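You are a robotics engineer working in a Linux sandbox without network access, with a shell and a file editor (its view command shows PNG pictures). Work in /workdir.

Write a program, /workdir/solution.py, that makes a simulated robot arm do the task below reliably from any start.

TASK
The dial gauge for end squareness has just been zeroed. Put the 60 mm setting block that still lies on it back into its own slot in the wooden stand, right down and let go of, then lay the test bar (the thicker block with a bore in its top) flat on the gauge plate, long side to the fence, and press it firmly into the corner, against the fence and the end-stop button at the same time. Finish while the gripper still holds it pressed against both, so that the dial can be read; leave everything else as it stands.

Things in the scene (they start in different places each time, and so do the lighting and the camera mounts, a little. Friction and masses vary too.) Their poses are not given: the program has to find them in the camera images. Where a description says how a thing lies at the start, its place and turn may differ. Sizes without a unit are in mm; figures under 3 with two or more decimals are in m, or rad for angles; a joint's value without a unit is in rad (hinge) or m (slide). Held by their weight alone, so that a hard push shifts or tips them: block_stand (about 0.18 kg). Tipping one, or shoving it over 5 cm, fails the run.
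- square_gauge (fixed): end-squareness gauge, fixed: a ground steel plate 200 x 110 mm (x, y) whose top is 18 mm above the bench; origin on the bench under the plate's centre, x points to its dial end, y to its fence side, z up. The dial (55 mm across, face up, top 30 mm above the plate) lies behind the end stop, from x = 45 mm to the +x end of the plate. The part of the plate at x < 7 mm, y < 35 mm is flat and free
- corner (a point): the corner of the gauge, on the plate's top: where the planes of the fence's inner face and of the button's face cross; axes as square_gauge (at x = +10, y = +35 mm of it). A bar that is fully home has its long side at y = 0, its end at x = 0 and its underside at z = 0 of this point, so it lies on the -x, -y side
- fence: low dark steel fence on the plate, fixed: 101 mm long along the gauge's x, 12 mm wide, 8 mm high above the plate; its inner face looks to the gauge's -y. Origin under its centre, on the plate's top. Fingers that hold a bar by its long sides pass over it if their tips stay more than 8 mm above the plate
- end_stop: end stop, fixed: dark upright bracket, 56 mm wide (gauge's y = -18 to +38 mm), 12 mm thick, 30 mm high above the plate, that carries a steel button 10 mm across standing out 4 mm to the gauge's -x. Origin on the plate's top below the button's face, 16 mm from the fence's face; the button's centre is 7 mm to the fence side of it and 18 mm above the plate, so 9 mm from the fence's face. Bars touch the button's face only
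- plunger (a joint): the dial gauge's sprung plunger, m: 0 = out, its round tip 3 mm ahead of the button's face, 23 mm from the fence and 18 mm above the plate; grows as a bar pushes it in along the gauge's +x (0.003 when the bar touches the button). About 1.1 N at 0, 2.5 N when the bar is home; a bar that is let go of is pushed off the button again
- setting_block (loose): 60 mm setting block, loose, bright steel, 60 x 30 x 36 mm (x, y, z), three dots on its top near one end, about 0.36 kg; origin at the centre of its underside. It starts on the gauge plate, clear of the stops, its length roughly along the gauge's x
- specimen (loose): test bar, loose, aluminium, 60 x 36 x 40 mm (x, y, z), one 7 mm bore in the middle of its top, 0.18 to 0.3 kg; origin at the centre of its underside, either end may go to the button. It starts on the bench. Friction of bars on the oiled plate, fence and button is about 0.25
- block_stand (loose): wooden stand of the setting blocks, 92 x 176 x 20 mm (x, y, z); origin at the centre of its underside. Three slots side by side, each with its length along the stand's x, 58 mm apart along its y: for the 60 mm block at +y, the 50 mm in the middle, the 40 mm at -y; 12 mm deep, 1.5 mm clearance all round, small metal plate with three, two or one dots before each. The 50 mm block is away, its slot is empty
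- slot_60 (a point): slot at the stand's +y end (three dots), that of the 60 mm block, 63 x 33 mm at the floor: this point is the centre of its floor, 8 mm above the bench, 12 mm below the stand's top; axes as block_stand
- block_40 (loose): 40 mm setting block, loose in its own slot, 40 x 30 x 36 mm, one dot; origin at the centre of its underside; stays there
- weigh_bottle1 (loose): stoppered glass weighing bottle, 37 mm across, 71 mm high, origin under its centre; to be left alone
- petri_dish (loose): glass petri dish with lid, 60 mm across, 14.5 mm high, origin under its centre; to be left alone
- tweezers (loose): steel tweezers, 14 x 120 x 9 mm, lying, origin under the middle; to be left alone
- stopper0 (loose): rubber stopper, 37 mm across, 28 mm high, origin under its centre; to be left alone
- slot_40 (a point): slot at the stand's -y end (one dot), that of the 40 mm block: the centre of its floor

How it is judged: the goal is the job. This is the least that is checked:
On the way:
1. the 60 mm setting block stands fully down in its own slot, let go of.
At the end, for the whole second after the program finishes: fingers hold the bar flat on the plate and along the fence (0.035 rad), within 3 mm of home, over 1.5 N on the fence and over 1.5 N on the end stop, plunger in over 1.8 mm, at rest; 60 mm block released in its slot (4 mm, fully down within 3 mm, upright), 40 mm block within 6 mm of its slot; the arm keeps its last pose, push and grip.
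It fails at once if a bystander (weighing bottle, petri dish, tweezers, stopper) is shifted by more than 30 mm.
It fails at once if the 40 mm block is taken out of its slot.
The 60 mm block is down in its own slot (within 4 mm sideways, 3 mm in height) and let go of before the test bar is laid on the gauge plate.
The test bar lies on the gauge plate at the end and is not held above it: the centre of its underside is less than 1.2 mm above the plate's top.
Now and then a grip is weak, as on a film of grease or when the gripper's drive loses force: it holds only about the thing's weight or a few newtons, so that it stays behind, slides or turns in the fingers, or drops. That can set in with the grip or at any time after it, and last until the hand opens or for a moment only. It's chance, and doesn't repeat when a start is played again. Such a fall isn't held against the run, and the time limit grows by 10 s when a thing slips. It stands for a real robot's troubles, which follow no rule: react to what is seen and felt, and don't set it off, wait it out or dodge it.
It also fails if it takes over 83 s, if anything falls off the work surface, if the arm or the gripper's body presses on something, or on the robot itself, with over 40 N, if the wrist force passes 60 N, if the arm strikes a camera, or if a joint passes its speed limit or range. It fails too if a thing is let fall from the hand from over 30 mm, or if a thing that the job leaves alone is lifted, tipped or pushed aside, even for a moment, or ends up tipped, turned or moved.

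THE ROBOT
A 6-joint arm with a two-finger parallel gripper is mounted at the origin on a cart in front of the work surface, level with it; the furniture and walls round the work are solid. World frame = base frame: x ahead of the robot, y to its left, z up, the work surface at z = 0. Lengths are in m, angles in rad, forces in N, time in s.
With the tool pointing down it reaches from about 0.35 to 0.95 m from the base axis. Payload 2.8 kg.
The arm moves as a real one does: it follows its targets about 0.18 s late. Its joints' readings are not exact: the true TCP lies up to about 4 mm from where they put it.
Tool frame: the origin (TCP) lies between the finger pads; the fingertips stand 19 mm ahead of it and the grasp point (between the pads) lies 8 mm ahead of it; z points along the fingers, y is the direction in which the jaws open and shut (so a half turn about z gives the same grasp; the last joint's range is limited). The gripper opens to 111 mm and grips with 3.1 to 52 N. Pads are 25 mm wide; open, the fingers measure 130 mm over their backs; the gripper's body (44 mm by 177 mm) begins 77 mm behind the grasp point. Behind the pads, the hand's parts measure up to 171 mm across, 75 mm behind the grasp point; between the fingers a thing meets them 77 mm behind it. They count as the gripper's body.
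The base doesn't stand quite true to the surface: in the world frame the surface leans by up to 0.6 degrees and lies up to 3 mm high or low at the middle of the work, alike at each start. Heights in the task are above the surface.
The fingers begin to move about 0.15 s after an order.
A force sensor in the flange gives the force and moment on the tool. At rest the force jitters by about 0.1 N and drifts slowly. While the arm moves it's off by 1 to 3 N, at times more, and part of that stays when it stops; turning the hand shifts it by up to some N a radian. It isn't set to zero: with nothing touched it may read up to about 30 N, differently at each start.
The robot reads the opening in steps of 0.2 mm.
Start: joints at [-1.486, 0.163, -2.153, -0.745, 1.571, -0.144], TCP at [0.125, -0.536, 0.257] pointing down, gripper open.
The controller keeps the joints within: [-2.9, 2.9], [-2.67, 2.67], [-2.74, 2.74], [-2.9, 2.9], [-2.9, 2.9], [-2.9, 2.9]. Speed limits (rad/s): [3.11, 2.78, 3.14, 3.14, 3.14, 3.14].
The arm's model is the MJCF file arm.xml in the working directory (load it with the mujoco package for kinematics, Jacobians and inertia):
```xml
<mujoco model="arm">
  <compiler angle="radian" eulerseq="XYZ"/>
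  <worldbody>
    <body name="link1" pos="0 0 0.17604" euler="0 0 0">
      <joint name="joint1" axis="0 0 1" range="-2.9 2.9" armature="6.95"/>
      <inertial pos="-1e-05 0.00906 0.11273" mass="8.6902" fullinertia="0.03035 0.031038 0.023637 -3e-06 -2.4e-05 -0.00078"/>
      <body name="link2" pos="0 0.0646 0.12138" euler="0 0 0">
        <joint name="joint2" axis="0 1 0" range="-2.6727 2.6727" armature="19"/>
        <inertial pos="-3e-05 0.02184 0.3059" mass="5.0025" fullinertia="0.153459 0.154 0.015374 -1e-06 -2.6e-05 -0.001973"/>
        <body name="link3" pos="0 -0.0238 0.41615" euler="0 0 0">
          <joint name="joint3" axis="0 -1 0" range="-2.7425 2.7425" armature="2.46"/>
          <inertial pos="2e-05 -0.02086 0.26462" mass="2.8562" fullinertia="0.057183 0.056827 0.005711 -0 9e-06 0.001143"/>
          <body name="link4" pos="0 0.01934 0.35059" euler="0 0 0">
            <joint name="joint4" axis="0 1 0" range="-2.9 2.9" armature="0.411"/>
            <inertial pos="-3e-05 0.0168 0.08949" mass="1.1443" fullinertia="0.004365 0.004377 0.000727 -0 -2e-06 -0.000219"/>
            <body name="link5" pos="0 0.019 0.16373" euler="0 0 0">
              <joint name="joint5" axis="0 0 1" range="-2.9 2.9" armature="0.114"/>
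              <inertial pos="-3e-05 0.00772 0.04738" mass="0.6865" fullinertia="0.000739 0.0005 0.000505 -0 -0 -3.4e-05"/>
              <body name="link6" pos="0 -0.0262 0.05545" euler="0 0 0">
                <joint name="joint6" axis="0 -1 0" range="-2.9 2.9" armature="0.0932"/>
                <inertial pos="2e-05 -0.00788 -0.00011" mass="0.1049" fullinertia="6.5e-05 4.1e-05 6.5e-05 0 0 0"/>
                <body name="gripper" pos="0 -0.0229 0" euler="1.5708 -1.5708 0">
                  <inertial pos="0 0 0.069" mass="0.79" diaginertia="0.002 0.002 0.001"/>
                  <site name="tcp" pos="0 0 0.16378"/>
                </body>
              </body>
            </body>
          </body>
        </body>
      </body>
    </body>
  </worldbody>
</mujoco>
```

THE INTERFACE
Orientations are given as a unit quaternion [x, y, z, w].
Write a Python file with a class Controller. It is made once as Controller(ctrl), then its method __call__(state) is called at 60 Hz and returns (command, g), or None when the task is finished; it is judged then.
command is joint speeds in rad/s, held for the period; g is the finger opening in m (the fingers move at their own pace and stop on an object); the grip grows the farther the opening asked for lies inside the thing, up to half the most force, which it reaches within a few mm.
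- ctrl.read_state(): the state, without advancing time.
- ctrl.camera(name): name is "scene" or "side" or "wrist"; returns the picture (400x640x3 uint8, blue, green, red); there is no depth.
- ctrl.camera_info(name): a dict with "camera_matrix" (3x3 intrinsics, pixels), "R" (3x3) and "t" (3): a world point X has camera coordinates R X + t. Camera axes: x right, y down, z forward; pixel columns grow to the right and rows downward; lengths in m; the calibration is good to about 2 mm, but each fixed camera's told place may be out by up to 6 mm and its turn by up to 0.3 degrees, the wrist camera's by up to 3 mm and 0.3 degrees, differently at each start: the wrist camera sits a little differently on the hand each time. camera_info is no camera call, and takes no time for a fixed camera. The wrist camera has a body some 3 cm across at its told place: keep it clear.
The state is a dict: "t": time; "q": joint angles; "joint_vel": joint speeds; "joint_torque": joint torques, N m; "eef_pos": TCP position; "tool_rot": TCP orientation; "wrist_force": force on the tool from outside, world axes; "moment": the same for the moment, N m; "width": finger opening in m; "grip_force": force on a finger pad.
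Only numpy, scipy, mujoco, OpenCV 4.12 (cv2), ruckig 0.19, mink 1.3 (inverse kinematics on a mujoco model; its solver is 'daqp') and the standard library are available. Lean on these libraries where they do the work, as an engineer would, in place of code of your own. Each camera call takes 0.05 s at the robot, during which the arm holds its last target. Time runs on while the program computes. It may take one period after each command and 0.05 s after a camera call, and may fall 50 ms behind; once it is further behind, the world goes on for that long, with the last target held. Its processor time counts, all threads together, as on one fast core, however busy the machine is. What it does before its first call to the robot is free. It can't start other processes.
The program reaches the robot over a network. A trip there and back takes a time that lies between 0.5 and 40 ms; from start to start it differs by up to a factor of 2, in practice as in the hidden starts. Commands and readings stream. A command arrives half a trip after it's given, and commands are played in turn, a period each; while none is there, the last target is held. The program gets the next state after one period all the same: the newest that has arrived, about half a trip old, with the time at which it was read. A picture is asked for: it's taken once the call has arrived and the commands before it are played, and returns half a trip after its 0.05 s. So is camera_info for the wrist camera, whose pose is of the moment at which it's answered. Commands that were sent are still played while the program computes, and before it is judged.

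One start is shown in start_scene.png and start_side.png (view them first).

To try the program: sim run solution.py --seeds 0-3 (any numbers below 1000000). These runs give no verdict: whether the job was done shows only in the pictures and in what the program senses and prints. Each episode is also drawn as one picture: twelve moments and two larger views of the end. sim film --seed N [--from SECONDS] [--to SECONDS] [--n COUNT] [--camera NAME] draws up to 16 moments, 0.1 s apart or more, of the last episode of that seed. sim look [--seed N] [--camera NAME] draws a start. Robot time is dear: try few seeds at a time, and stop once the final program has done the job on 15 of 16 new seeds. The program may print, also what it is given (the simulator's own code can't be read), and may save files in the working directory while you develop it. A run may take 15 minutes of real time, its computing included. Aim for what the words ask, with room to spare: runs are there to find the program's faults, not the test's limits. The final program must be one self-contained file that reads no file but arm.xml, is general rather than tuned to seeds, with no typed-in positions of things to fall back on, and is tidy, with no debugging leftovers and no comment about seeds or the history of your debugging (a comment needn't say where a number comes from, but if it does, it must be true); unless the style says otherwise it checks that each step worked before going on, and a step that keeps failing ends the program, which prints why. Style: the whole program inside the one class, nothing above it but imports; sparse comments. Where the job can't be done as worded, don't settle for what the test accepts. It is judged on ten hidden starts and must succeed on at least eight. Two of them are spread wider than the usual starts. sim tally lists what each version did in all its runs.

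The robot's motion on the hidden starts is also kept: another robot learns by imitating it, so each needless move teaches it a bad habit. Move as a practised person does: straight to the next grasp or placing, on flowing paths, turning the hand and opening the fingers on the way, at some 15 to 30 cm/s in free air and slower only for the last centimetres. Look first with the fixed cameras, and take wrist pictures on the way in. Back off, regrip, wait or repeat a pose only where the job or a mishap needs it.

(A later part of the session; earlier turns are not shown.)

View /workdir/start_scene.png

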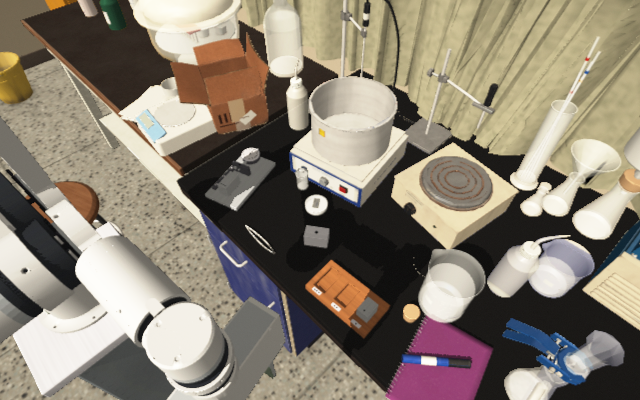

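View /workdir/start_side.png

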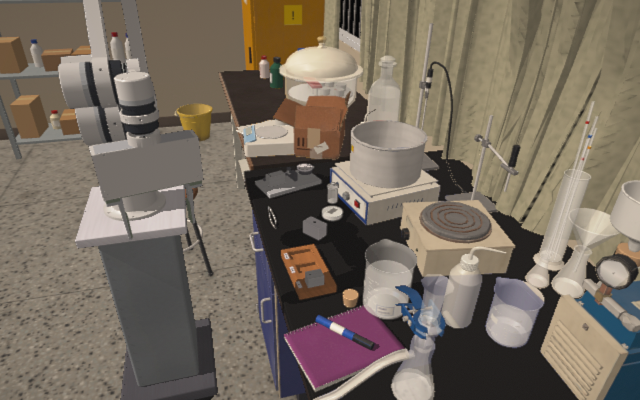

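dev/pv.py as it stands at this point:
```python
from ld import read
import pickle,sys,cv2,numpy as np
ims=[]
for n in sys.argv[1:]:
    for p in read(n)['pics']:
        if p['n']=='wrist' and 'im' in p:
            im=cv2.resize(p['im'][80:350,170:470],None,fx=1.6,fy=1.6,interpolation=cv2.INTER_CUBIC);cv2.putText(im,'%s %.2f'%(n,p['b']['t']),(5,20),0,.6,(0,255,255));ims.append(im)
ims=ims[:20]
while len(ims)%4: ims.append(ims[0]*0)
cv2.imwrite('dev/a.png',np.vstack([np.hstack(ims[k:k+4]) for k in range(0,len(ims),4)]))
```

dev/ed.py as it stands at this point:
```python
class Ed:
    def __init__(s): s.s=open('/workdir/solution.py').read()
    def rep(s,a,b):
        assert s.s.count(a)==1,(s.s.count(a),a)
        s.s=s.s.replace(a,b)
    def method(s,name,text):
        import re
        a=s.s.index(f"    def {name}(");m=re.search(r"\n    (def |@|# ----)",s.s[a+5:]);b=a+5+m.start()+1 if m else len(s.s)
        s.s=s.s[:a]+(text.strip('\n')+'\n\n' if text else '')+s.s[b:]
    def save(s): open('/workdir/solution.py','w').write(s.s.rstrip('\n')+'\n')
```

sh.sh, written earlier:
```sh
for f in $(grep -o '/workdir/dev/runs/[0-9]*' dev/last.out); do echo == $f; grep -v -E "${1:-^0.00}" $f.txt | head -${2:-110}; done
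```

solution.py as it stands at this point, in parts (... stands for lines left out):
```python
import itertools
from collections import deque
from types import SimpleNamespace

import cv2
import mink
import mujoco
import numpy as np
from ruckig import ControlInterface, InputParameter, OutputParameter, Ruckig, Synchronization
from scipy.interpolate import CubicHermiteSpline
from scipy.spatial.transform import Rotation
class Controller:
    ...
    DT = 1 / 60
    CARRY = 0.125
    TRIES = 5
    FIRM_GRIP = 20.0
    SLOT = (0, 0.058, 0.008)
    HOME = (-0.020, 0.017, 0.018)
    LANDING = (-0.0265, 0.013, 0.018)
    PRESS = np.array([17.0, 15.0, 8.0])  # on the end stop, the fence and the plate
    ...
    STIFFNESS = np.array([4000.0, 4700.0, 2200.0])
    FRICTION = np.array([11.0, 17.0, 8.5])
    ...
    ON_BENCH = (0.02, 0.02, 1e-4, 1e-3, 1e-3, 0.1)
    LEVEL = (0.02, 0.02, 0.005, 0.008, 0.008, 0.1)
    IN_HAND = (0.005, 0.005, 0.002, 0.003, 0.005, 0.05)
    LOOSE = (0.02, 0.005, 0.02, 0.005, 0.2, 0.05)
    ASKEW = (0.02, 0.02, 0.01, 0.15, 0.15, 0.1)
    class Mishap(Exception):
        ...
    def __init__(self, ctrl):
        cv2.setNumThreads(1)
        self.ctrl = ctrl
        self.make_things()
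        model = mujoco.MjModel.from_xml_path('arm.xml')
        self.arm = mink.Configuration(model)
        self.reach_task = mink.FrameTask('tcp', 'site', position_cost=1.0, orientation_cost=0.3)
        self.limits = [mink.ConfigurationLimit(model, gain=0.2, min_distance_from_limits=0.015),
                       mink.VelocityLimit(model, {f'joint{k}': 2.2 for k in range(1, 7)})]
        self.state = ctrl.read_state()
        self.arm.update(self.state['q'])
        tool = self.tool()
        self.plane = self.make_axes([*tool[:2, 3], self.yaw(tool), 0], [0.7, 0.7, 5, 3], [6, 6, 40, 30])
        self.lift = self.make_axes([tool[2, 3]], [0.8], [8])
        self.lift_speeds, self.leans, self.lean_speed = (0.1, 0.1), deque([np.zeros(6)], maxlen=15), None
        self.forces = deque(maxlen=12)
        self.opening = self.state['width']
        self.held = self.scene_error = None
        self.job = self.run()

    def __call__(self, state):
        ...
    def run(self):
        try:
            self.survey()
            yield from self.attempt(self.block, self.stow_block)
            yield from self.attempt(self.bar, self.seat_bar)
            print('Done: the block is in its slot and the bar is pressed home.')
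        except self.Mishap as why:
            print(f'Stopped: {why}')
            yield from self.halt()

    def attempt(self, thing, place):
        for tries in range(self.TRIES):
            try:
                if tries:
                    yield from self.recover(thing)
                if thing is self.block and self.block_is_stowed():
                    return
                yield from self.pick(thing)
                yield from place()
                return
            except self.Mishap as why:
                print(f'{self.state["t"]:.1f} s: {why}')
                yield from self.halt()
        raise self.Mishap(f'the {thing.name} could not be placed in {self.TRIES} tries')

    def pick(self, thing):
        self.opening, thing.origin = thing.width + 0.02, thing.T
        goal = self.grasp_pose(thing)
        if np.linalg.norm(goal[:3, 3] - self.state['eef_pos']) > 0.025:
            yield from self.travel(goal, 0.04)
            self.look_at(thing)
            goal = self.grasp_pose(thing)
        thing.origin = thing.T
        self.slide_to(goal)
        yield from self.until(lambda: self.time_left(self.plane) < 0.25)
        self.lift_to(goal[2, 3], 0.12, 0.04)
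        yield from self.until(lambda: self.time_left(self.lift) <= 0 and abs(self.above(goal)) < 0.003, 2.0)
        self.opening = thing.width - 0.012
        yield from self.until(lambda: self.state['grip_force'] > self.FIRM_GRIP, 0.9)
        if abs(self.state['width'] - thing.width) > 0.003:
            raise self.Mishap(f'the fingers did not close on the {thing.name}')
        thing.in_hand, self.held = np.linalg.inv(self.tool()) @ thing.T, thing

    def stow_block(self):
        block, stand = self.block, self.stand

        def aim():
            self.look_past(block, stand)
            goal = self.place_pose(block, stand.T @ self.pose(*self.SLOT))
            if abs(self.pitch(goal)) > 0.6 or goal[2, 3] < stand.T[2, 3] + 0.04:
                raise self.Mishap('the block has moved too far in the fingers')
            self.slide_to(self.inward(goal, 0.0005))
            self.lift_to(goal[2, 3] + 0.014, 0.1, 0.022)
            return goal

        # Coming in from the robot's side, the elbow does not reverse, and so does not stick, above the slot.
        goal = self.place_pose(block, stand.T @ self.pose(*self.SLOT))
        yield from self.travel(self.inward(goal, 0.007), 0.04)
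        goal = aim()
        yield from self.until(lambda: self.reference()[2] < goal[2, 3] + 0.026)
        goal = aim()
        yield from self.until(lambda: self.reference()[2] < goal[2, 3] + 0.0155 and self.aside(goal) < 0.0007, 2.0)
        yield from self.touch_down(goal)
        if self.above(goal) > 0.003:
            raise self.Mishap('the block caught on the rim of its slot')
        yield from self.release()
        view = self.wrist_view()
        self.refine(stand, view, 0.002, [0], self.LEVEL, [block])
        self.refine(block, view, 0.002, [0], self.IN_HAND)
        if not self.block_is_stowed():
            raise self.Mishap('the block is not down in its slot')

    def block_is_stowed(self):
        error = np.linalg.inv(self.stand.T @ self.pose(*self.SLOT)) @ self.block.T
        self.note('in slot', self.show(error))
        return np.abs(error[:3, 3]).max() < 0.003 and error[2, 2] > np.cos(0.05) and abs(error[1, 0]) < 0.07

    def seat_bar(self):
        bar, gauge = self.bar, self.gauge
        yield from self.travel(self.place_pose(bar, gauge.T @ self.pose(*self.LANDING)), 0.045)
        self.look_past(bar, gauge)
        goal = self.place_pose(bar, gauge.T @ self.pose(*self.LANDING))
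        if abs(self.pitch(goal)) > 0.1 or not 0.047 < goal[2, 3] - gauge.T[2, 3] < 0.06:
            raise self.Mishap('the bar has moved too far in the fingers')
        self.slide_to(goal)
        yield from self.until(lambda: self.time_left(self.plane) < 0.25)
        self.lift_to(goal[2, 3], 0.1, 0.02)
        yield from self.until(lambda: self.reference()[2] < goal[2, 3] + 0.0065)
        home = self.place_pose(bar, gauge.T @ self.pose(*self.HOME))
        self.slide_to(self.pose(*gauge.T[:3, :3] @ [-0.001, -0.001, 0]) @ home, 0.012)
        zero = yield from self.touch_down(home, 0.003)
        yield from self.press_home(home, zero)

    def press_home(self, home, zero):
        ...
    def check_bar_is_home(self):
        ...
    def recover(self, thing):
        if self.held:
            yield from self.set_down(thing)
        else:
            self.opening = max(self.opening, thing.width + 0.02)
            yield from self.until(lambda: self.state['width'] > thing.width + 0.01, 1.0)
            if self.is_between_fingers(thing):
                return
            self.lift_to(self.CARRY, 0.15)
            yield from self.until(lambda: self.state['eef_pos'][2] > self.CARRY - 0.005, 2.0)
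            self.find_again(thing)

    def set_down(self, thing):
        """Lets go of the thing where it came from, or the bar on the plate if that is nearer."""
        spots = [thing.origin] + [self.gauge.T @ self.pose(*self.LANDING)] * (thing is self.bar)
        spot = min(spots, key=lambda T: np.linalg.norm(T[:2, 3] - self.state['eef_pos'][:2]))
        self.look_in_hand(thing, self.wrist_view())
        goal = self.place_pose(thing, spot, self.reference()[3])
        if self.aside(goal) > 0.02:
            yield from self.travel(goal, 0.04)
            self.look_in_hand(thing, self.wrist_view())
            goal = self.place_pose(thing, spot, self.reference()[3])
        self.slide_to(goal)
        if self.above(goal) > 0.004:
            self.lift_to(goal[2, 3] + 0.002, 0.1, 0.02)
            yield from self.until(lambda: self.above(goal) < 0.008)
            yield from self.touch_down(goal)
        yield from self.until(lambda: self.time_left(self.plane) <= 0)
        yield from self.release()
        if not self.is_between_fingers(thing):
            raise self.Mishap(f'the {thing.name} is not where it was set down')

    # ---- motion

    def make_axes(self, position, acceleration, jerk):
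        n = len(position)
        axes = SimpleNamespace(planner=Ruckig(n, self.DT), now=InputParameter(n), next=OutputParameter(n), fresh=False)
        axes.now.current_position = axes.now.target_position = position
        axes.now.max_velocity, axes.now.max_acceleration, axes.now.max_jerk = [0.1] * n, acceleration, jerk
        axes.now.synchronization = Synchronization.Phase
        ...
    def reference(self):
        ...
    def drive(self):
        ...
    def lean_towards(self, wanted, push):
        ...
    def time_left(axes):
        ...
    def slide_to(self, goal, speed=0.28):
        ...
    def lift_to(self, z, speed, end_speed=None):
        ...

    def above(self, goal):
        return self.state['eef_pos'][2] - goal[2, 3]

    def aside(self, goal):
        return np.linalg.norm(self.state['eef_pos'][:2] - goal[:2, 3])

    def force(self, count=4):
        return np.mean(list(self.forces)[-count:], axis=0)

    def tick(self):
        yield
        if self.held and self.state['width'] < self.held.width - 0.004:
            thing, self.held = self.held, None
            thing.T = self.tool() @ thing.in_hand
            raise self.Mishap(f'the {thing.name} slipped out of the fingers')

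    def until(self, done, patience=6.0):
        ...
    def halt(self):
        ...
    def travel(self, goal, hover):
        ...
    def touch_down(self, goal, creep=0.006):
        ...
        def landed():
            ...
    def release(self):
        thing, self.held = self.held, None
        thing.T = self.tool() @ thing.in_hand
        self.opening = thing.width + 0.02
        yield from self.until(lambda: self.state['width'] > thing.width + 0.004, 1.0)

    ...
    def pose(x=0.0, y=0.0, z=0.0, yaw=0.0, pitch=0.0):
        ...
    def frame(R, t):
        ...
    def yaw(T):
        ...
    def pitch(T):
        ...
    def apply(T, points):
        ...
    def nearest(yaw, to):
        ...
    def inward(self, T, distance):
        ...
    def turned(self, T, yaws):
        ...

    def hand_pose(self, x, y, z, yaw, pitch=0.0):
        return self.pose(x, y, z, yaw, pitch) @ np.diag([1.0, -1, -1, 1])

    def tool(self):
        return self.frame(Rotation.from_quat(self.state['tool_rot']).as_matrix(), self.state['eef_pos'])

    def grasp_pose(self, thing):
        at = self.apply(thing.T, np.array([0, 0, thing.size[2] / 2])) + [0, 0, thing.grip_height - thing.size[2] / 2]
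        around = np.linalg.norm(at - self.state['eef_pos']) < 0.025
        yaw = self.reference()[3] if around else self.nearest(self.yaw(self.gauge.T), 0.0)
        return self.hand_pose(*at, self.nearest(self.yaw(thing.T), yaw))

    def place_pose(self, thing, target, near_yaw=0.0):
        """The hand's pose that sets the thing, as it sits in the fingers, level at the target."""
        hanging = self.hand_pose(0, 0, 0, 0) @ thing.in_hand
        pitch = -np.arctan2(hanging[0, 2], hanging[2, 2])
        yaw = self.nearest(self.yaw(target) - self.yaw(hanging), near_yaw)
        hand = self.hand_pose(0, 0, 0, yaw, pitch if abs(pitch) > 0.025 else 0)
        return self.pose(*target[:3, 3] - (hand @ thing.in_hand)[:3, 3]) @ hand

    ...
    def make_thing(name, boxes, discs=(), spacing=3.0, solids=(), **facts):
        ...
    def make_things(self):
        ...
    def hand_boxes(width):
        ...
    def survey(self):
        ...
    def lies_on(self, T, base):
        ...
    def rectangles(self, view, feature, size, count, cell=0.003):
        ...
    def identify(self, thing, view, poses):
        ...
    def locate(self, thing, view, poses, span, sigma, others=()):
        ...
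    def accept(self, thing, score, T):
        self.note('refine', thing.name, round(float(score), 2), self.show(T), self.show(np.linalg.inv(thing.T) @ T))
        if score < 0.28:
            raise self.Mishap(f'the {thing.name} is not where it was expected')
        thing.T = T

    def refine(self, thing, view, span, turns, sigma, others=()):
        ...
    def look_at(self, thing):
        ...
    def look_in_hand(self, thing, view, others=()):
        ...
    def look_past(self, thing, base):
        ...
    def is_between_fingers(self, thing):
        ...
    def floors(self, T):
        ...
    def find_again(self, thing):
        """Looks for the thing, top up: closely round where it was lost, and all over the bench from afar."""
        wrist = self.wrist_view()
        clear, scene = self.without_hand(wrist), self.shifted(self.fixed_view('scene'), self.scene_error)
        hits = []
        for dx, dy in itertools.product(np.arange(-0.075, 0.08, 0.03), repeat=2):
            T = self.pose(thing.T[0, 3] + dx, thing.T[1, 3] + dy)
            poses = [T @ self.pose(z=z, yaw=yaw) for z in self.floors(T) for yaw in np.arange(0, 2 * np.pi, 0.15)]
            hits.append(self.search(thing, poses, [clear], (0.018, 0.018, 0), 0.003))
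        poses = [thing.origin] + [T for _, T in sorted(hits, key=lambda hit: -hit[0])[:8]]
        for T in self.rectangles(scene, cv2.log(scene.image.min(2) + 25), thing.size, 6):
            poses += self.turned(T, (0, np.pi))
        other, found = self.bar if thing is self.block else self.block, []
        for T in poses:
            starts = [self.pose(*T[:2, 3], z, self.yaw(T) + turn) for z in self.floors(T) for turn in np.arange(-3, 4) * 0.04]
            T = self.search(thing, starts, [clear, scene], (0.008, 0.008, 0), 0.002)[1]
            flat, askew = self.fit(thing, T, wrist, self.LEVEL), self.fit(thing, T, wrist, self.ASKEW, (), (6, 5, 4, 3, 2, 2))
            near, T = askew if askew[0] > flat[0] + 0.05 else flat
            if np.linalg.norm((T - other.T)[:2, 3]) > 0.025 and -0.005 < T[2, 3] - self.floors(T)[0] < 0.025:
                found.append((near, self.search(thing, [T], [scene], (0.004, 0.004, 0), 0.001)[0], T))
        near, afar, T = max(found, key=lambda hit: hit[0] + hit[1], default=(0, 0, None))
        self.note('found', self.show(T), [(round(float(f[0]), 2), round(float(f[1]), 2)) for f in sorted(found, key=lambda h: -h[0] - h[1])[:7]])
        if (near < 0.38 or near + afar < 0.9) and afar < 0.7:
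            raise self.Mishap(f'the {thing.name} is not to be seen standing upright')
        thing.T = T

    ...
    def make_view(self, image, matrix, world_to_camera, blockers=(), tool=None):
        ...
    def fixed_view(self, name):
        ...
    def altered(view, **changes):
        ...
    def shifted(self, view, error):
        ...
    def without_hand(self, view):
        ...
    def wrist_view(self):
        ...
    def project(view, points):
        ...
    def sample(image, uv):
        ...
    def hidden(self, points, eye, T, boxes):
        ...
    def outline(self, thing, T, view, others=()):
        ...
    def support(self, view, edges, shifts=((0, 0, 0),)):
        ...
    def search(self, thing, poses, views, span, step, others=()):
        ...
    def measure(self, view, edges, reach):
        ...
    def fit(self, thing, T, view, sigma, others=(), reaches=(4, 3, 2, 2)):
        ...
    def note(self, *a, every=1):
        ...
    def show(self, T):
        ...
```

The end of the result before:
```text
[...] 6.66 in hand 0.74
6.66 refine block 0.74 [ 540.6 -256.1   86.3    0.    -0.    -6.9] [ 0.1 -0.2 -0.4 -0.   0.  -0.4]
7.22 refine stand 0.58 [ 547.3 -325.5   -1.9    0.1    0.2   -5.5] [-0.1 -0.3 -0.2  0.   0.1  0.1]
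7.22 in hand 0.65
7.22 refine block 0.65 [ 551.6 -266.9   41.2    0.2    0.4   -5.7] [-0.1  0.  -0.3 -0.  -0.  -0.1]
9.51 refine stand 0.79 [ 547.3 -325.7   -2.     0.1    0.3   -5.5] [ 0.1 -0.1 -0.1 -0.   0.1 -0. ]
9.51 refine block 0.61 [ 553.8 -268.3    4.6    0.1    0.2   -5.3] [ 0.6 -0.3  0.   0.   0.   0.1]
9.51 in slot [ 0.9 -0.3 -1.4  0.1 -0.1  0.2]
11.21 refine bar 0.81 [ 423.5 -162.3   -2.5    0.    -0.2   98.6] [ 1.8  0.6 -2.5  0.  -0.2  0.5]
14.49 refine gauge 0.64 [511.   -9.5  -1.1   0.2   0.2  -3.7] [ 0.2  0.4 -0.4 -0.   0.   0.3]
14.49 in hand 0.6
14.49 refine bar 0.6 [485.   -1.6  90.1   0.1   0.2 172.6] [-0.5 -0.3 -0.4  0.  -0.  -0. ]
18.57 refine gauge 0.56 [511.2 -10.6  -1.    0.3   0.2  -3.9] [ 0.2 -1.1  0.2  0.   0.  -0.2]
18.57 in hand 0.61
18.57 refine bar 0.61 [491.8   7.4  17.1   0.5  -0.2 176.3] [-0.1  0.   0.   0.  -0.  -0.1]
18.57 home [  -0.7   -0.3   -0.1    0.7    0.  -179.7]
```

```bash
cd /workdir && python dev/pv.py 236149907 236149403 && cat dev/rp.py
```

View /workdir/dev/a.png

```text
from ld import read
import sys;sys.path.insert(0,'.')
from solution import *
import pickle,glob,time
np.set_printoptions(precision=1,suppress=True,linewidth=220)
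class Fake:
    def __init__(s,P): s.P=P; s.cur=[p for p in P if 'im' in p][0]; s.k='a'
    def set(s,p): s.cur=p; s.k='a'
    def read_state(s): return s.cur[s.k]
    def camera(s,n):
        if n!='wrist': return [p for p in s.P if p['n']==n and 'im' in p][0]['im']
        s.k='b'; return s.cur['im']
    def camera_info(s,n): return [p for p in s.P if p['n']==n and 'info' in p][0]['info']
def load(n):
    P=read(n)['pics'];F=Fake(P);C=Controller(F);C.survey()
    return C,F,[p for p in P if p['n']=='wrist' and 'im' in p]
def show(T): return np.r_[T[:3,3]*1000,np.degrees(Rotation.from_matrix(T[:3,:3]).as_euler('xyz'))]
```

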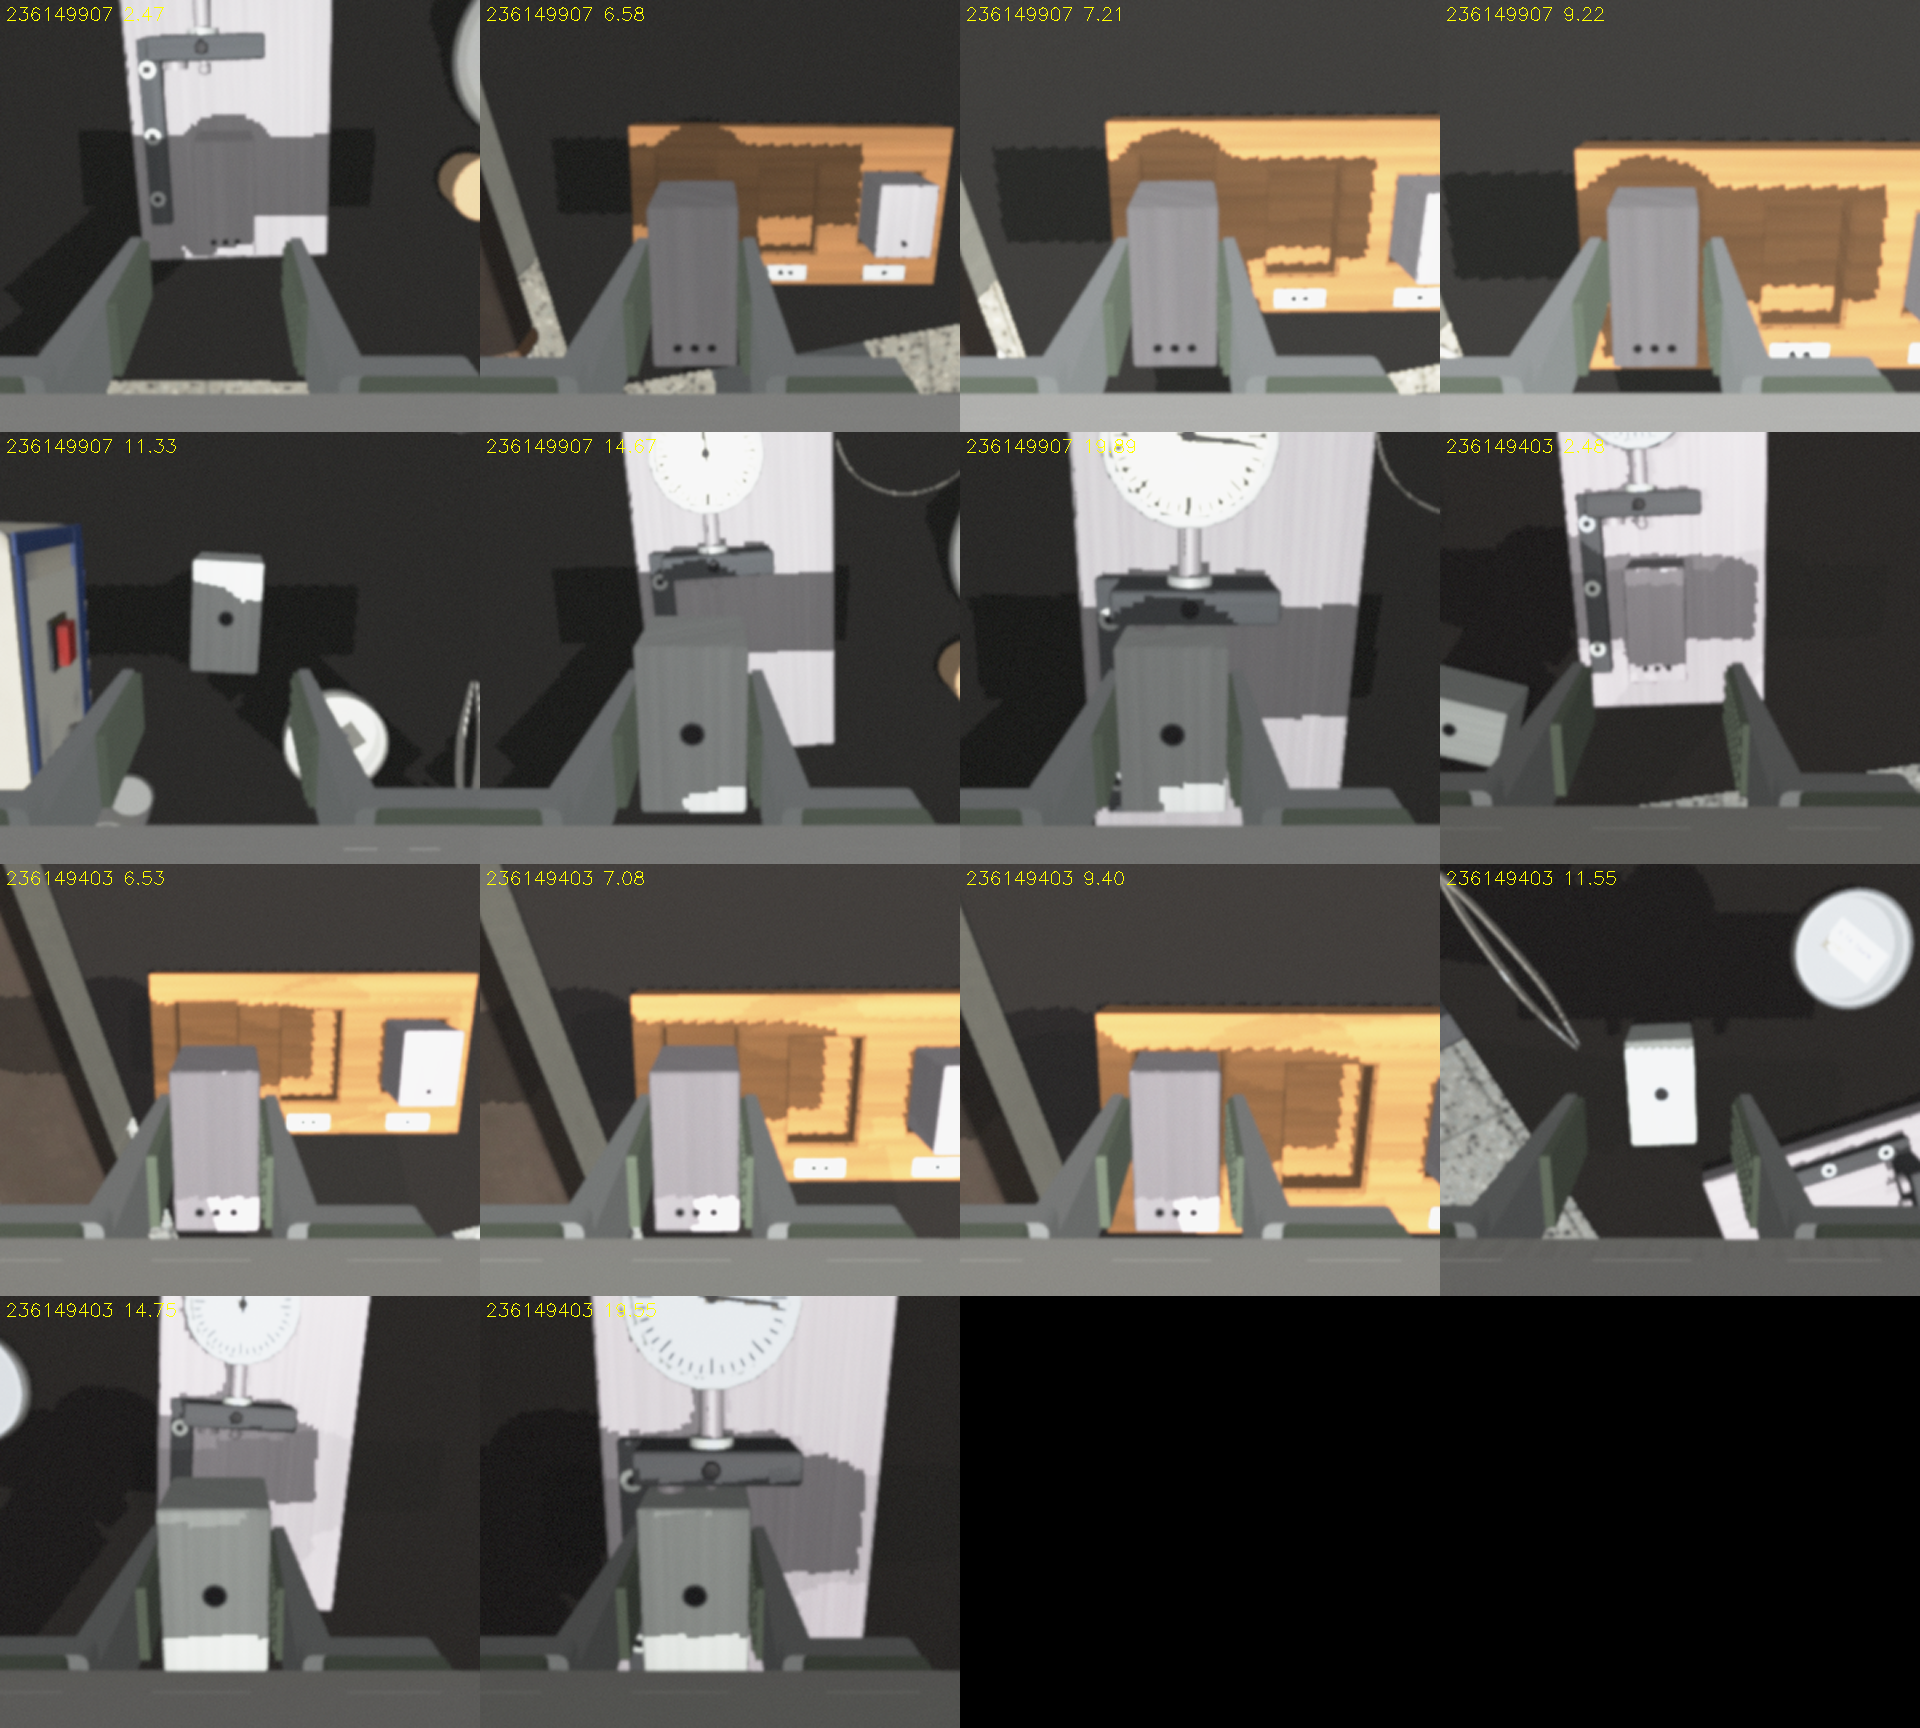

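```bash
cd /workdir && cp solution.py dev/v8.py && cat > dev/e9.py <<'EOF'
from ed import Ed
e=Ed()
e.rep("self.held = self.scene_error = None\n","self.held, self.stayed_behind, self.scene_error = None, False, None\n")
e.rep("yield from self.recover(thing)","yield from self.recover(thing, tries)")
e.method('pick','''
    def pick(self, thing):
        self.opening, goal = thing.width + 0.02, self.grasp_pose(thing)
        if not self.is_near(goal[:3, 3]):
            yield from self.travel(goal, 0.04)
        self.look_at(thing)
        goal, thing.origin = self.grasp_pose(thing), thing.T
        self.slide_to(goal)
        yield from self.until(lambda: self.time_left(self.plane) < 0.25)
        self.lift_to(goal[2, 3], 0.12, 0.04)
        zero, end = self.force(12), self.state['t'] + 2
        while (self.time_left(self.lift) > 0 or abs(self.above(goal)) > 0.003) and self.state['t'] < end:
            yield
            if self.force()[2] - zero[2] > 12:
                self.lift_to(self.CARRY, 0.15)
                yield from self.until(lambda: self.above(goal) > 0.03, 1.0)
                raise self.Mishap(f'a finger met something on the way down to the {thing.name}')
        self.opening = thing.width - 0.012
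        yield from self.until(lambda: self.state['grip_force'] > self.FIRM_GRIP, 0.9)
        if abs(self.state['width'] - thing.width) > 0.003:
            raise self.Mishap(f'the fingers did not close on the {thing.name}')
        thing.in_hand, self.held = np.linalg.inv(self.tool()) @ thing.T, thing
''')
e.method('stow_block','''
    def stow_block(self):
        if not any((yield from self.lower_into_slot()) for _ in range(0)):
            pass
''')
e.method('stow_block','''
    def stow_block(self):
        block, stand = self.block, self.stand
        for _ in range(3):
            # Coming in from the robot's side, the elbow does not reverse, and so does not stick, above the slot.
            goal = self.place_pose(block, stand.T @ self.pose(*self.SLOT))
            yield from self.travel(self.inward(goal, 0.007), 0.04)
            goal = self.aim_at_slot()
            yield from self.until(lambda: self.reference()[2] < goal[2, 3] + 0.026)
            goal = self.aim_at_slot()
            yield from self.until(lambda: self.reference()[2] < goal[2, 3] + 0.0155 and self.aside(goal) < 0.0007, 2.0)
            yield from self.touch_down(goal)
            if self.above(goal) < 0.003:
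                break
            self.look_past(block, stand)
            if self.block_is_stowed():
                break
        else:
            raise self.Mishap('the block keeps catching on the rim of its slot')
        yield from self.release()
        view = self.wrist_view()
        self.refine(stand, view, 0.002, [0], self.LEVEL, [block])
        self.refine(block, view, 0.002, [0], self.IN_HAND)
        if not self.block_is_stowed():
            raise self.Mishap('the block is not down in its slot')

    def aim_at_slot(self):
        self.look_past(self.block, self.stand)
        goal = self.place_pose(self.block, self.stand.T @ self.pose(*self.SLOT))
        if abs(self.pitch(goal)) > 0.6 or goal[2, 3] < self.stand.T[2, 3] + 0.04:
            raise self.Mishap('the block has moved too far in the fingers')
        self.slide_to(self.inward(goal, 0.0005))
        self.lift_to(goal[2, 3] + 0.014, 0.1, 0.022)
        return goal
''')
e.rep("return np.abs(error[:3, 3]).max() < 0.003 and error[2, 2] > np.cos(0.05) and abs(error[1, 0]) < 0.07",
      "x, y, z = error[:3, 3]\n        return max(abs(x), abs(y), z) < 0.003 and error[2, 2] > np.cos(0.05) and abs(error[1, 0]) < 0.07")
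e.rep("0.047 < goal[2, 3] - gauge.T[2, 3] < 0.06:","0.047 < goal[2, 3] - gauge.T[2, 3] < 0.063:")
e.method('recover','''
    def recover(self, thing, tries):
        if self.held:
            yield from self.set_down(thing)
            return
        self.opening = max(self.opening, thing.width + 0.02)
        yield from self.until(lambda: self.state['width'] > thing.width + 0.01, 1.0)
        if self.stayed_behind:
            thing.T, self.stayed_behind = thing.origin, False
            return
        lookout = self.hand_pose(*thing.T[:2, 3], self.CARRY + 0.01 * tries, self.reference()[3])
        lookout = lookout @ self.pose(-0.02 * tries)
        yield from self.travel(lookout, 0)
        yield from self.until(lambda: self.aside(lookout) < 0.01 and self.above(lookout) > -0.01, 1.5)
        self.find_again(thing)
''')
e.method('set_down','''
    def set_down(self, thing):
        """Lets go of the thing where it came from, or the bar on the plate if that is nearer."""
        spots = [thing.origin] + [self.gauge.T @ self.pose(*self.LANDING)] * (thing is self.bar)
        spot = min(spots, key=lambda T: np.linalg.norm(T[:2, 3] - self.state['eef_pos'][:2]))

        def aim():
            with suppress(self.Mishap):
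                self.look_in_hand(thing, self.wrist_view())
            return self.place_pose(thing, spot, self.reference()[3])

        goal = aim()
        if self.aside(goal) > 0.02:
            yield from self.travel(goal, 0.04)
            goal = aim()
        self.slide_to(goal)
        if self.above(goal) > 0.004:
            self.lift_to(goal[2, 3] + 0.002, 0.1, 0.02)
            yield from self.until(lambda: self.reference()[2] < goal[2, 3] + 0.012)
            yield from self.touch_down(goal)
        yield from self.until(lambda: self.time_left(self.plane) <= 0 and self.aside(goal) < 0.003, 1.5)
        yield from self.release()
''')
e.rep("from collections import deque\n","from collections import deque\nfrom contextlib import suppress\n")
e.rep("""            thing.T = self.tool() @ thing.in_hand
            raise self.Mishap(f'the {thing.name} slipped""","""            thing.T = self.tool() @ thing.in_hand
            self.stayed_behind = self.aside(thing.origin) < 0.015
            raise self.Mishap(f'the {thing.name} slipped""")
e.rep("    def force(self, count=4):","""    def is_near(self, point):
        return np.linalg.norm(point - self.state['eef_pos']) < 0.025

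    def force(self, count=4):""")
e.method('grasp_pose','''
    def grasp_pose(self, thing):
        """Over the thing's middle, with the fingertips clear of the plate or the stand if either is beside it."""
        at = self.apply(thing.T, np.array([0, 0, thing.size[2] / 2])) + [0, 0, thing.grip_height - thing.size[2] / 2]
        beside = [thing.T @ self.pose(x, y) for x in (-0.015, 0.015) for y in (-0.04, 0.04)]
        at[2] = max(at[2], 0.022 + max(self.floors(T)[-1] for T in beside))
        yaw = self.reference()[3] if self.is_near(at) else self.nearest(self.yaw(self.gauge.T), 0.0)
        return self.hand_pose(*at, self.nearest(self.yaw(thing.T), yaw))
''')
e.method('is_between_fingers','')
e.rep("if score < 0.28:","if score < 0.24:")
e.rep("""        wrist = self.wrist_view()
        clear, scene = self.without_hand(wrist), self.shifted(self.fixed_view('scene'), self.scene_error)
""","""        wrist = self.wrist_view()
        if self.scene_error is None:
            self.line_up_cameras(wrist)
        clear, scene = self.without_hand(wrist), self.shifted(self.fixed_view('scene'), self.scene_error)
""")
e.method('look_at','''
    def line_up_cameras(self, view):
        """Takes the gauge's place in a wrist picture for true, and moves all that the scene camera saw with it."""
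        gauge, before = self.gauge, self.gauge.T
        self.refine(gauge, view, 0.016, (-0.025, 0, 0.025), self.LEVEL, [self.block])
        self.scene_error = self.pose(*(before - gauge.T)[:3, 3])
        self.block.T = self.block.origin = gauge.T @ np.linalg.inv(before) @ self.block.T
        for other in (self.stand, self.bar):
            other.T = self.pose(*(gauge.T - before)[:2, 3]) @ other.T

    def look_at(self, thing):
        view, turns = self.wrist_view(), np.arange(-0.15, 0.16, 0.05)
        if self.scene_error is None:
            self.line_up_cameras(view)
            self.refine(thing, view, 0.01, [*turns, *turns + np.pi], self.ON_BENCH)
        else:
            self.refine(thing, view, 0.014, turns, self.LEVEL)
''')
e.save()
EOF
cd dev && python e9.py && cd .. && cat > dev/t9.py <<'EOF'
from rp import *
rng=np.random.default_rng(0)
for n in ('236149907','236149795','236149403','236148424','22050019','22619784','22040741','22617734'):
    C,F,W=load(n);F.set(W[0]);C.look_at(C.block);true=C.block.T;out=[]
    for k in range(12):
        F.set(W[0]);C.block.T=true@C.pose(*rng.uniform(-.01,.01,2),0,rng.uniform(-.14,.14))
        sc=[];C.note=lambda *a:sc.append(a[2])
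        try: C.look_at(C.block);e=show(np.linalg.inv(true)@C.block.T)
        except C.Mishap: e=np.ones(6)*99
        out.append(np.r_[np.abs(e),sc[-1]*100])
    out=np.array(out);print(n,out.max(0),out[:,-1].min())
EOF
python dev/t9.py
```

```text
236149907 [ 0.3  0.1  0.8  0.   0.   0.1 35. ] 35.0
236149795 [ 0.3  0.1  1.3  0.   0.   0.2 56. ] 55.00000000000001
236149403 [ 0.3  0.1  1.2  0.   0.   0.1 46. ] 45.0
236148424 [ 0.4  0.6  1.5  0.1  0.   1.7 61. ] 57.99999999999999
22050019 [ 0.5  0.2  1.3  0.1  0.1  0.1 63. ] 62.0
22619784 [ 0.3  0.1  1.   0.   0.1  0.1 49. ] 49.0
22040741 [ 0.8  0.4  1.9  0.   0.1  0.6 43. ] 41.0
22617734 [ 0.5  0.2  1.5  0.1  0.1  0.1 64. ] 64.0
```

```bash
cd /workdir && cat > dev/e10.py <<'EOF'
from ed import Ed
e=Ed()
e.rep("        self.opening, goal = thing.width + 0.02, self.grasp_pose(thing)\n","        self.opening, thing.origin = thing.width + 0.02, thing.T\n        goal = self.grasp_pose(thing)\n")
e.rep("self.block.T = self.block.origin = gauge.T","self.block.T = gauge.T")
e.save()
EOF
cd dev && python e10.py && cd .. && cat > dev/inj.py <<'EOF'

Logged = Controller
class Controller(Logged):
    """Test harness: imitates weak grips by overriding the finger command. One fault per grip, in order."""
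    fault = None; was = None; on = None
    def __call__(s, st):
        if s.on is not None and s.fault[2]: st = dict(st, grip_force=26.0)
        r = super().__call__(st)
        if r is None: return r
        cmd, g = r
        if s.held is not None and s.was is None:
            q = FAULTS[s.held.name]; s.fault = q.pop(0) if q else None; s.t0 = st['t']; s.on = None; s.w = st['width']; s.fired = False
        s.was = s.held
        if s.held is None: s.on = None
        elif s.fault:
            kind, when, _ = s.fault
            go = st['t'] - s.t0 >= when if when != 'press' else abs(s.leans[-1]).max() > 1e-4
            if go and not s.fired: s.fired = True; s.on = st['t']; s.note('INJECT', s.fault)
            if s.on is not None:
                if kind == 'weak': g = s.w + 0.0001
                elif st['t'] - s.on < kind: g = s.w + 0.002
                else: s.on = None
        return cmd, g
EOF
cat > dev/gi.sh <<'EOF'
cd /workdir; (cat solution.py dev/wrap.py; echo "FAULTS = $2"; cat dev/inj.py) > dev/injected.py; sim run dev/injected.py --seeds $1 | tee dev/last.out
EOF
bash dev/gi.sh 7 "{'block': [(0.55, 0, True)], 'bar': [('weak', 0, False), ('weak', 'press', True)]}"; bash dev/sh.sh '^0.00|press|down|in hand' 80
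```

```text
seed 7: ran (37.99 s, 1.3 s of it while the program computed)
  peaks (forces smoothed over 0.04 s; joint_speed as a share of its limit): {'wrist_N': 30.53, 'joint_speed': 0.28}
  printed:
    /workdir/dev/runs/238817549
    4.7 s: the block slipped out of the fingers
    18.3 s: the grip on the bar is weak
    28.6 s: the bar slides in the fingers
    Done: the block is in its slot and the bar is pressed home.
seed 7 drawn, picture: /workdir/pics/film_27_7.png
1 run
== /workdir/dev/runs/238817549
2.32 refine gauge 0.66 [ 506.8 -395.5   -5.4    0.2    0.3   -9.1] [ 5.3  2.2 -5.4  0.2  0.3  0.9]
2.32 refine block 0.54 [ 459.9 -385.2   12.8    0.2    0.3  -12.5] [-2.   0.9 -0.   0.  -0.  -3.4]
3.88 INJECT (0.55, 0, True)
6.65 found [ 460.3 -384.6   11.8    0.1   -0.1  -12.1] [(0.62, 0.46), (0.62, 0.46), (0.21, 0.44), (0.38, 0.23), (0.37, 0.19), (0.37, 0.19), (0.1, 0.39)]
6.65 in slot [-112.8 -422.1    3.8    0.1   -0.1  -22.8]
8.19 refine block 0.48 [ 460.4 -384.3   12.2    0.1   -0.2  -11.8] [ 0.   0.3  0.4  0.  -0.1  0.3]
12.09 refine stand 0.77 [501.   -6.9  -0.4   0.    0.1  11.5] [-2.9 -0.5 -0.4  0.   0.1  0.8]
12.09 refine block 0.6 [482.7  40.2  86.9   0.1  -0.1   9.2] [-0.1  0.9  0.2 -0.   0.1 -0. ]
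12.64 refine stand 0.55 [501.2  -7.   -0.5  -0.    0.2  11.5] [ 0.2 -0.1 -0.1 -0.   0.1  0. ]
12.64 refine block 0.68 [487.8  49.7  42.3   0.2   0.2  11.3] [-0.1  0.   0.  -0.   0.1 -0. ]
14.88 refine stand 0.78 [501.3  -7.1  -0.6  -0.    0.5  11.5] [ 0.  -0.  -0.1 -0.   0.3 -0. ]
14.88 refine block 0.52 [490.9  50.    6.6   0.1  -0.1  11.5] [ 0.8 -0.3  0.8  0.   0.  -0. ]
14.88 in slot [ 1.2 -0.1 -0.8  0.2 -0.6  0. ]
16.51 refine bar 0.85 [ 452.  -160.2   -3.9    0.    -0.1   17.4] [-4.   0.1 -3.9  0.  -0.1 -0.1]
18.04 INJECT ('weak', 0, False)
18.82 refine bar 0.77 [ 458.1 -162.8   63.2   -0.7   -0.7   17.5] [0.1 1.  0.5 0.  0.1 0.1]
21.11 refine bar 0.8 [ 453.5 -161.3   -2.9    0.     0.1   17.6] [ 0.6 -0.6  0.6  0.   0.2  0.2]
23.32 refine gauge 0.64 [ 507.  -396.    -5.5    0.3    0.3   -9.1] [ 0.3 -0.4 -0.1  0.   0.1 -0. ]
23.32 refine bar 0.67 [ 485.2 -367.8   94.2   -0.3   -0.3   -7.7] [-0.1  0.5 -0.3 -0.   0.1 -0.2]
28.62 refine gauge 0.53 [ 507.2 -396.2   -5.5    0.1    0.5   -9. ] [ 0.2 -0.2  0.  -0.2  0.1  0. ]
28.62 refine bar 0.64 [ 489.9 -376.    14.3   -0.6    0.4   -9.2] [-2.   0.2  0.3 -0.   0.  -0.5]
28.62 home [-0.4  0.3  1.6 -0.7 -0.  -0.1]
28.71 refine bar 0.58 [ 489.9 -376.    14.3   -0.6    0.5   -9.2] [-0.1 -0.   0.  -0.   0.1 -0.1]
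29.89 refine bar 0.61 [ 485.5 -380.2   14.    -0.1    0.2   -8.4] [-0.6 -1.1  0.2 -0.1  0.1  0.5]
30.99 refine gauge 0.59 [ 507.1 -396.1   -5.4    0.1    0.4   -9.1] [-0.1  0.2  0.  -0.  -0.  -0. ]
30.99 refine bar 0.63 [ 483.9 -379.    45.7    0.1    0.6   -8.5] [-0.4 -0.  -0.6 -0.   0.1  0.1]
36.51 refine gauge 0.54 [ 507.2 -396.2   -5.5   -0.     0.4   -9. ] [ 0.1 -0.1 -0.1 -0.1  0.   0. ]
36.51 refine bar 0.7 [ 489.5 -376.7   13.5   -0.6    0.8   -8.9] [-0.2 -0.  -0.2 -0.   0.  -0.1]
36.51 home [-0.7 -0.5  0.8 -0.6  0.3  0.1]
```

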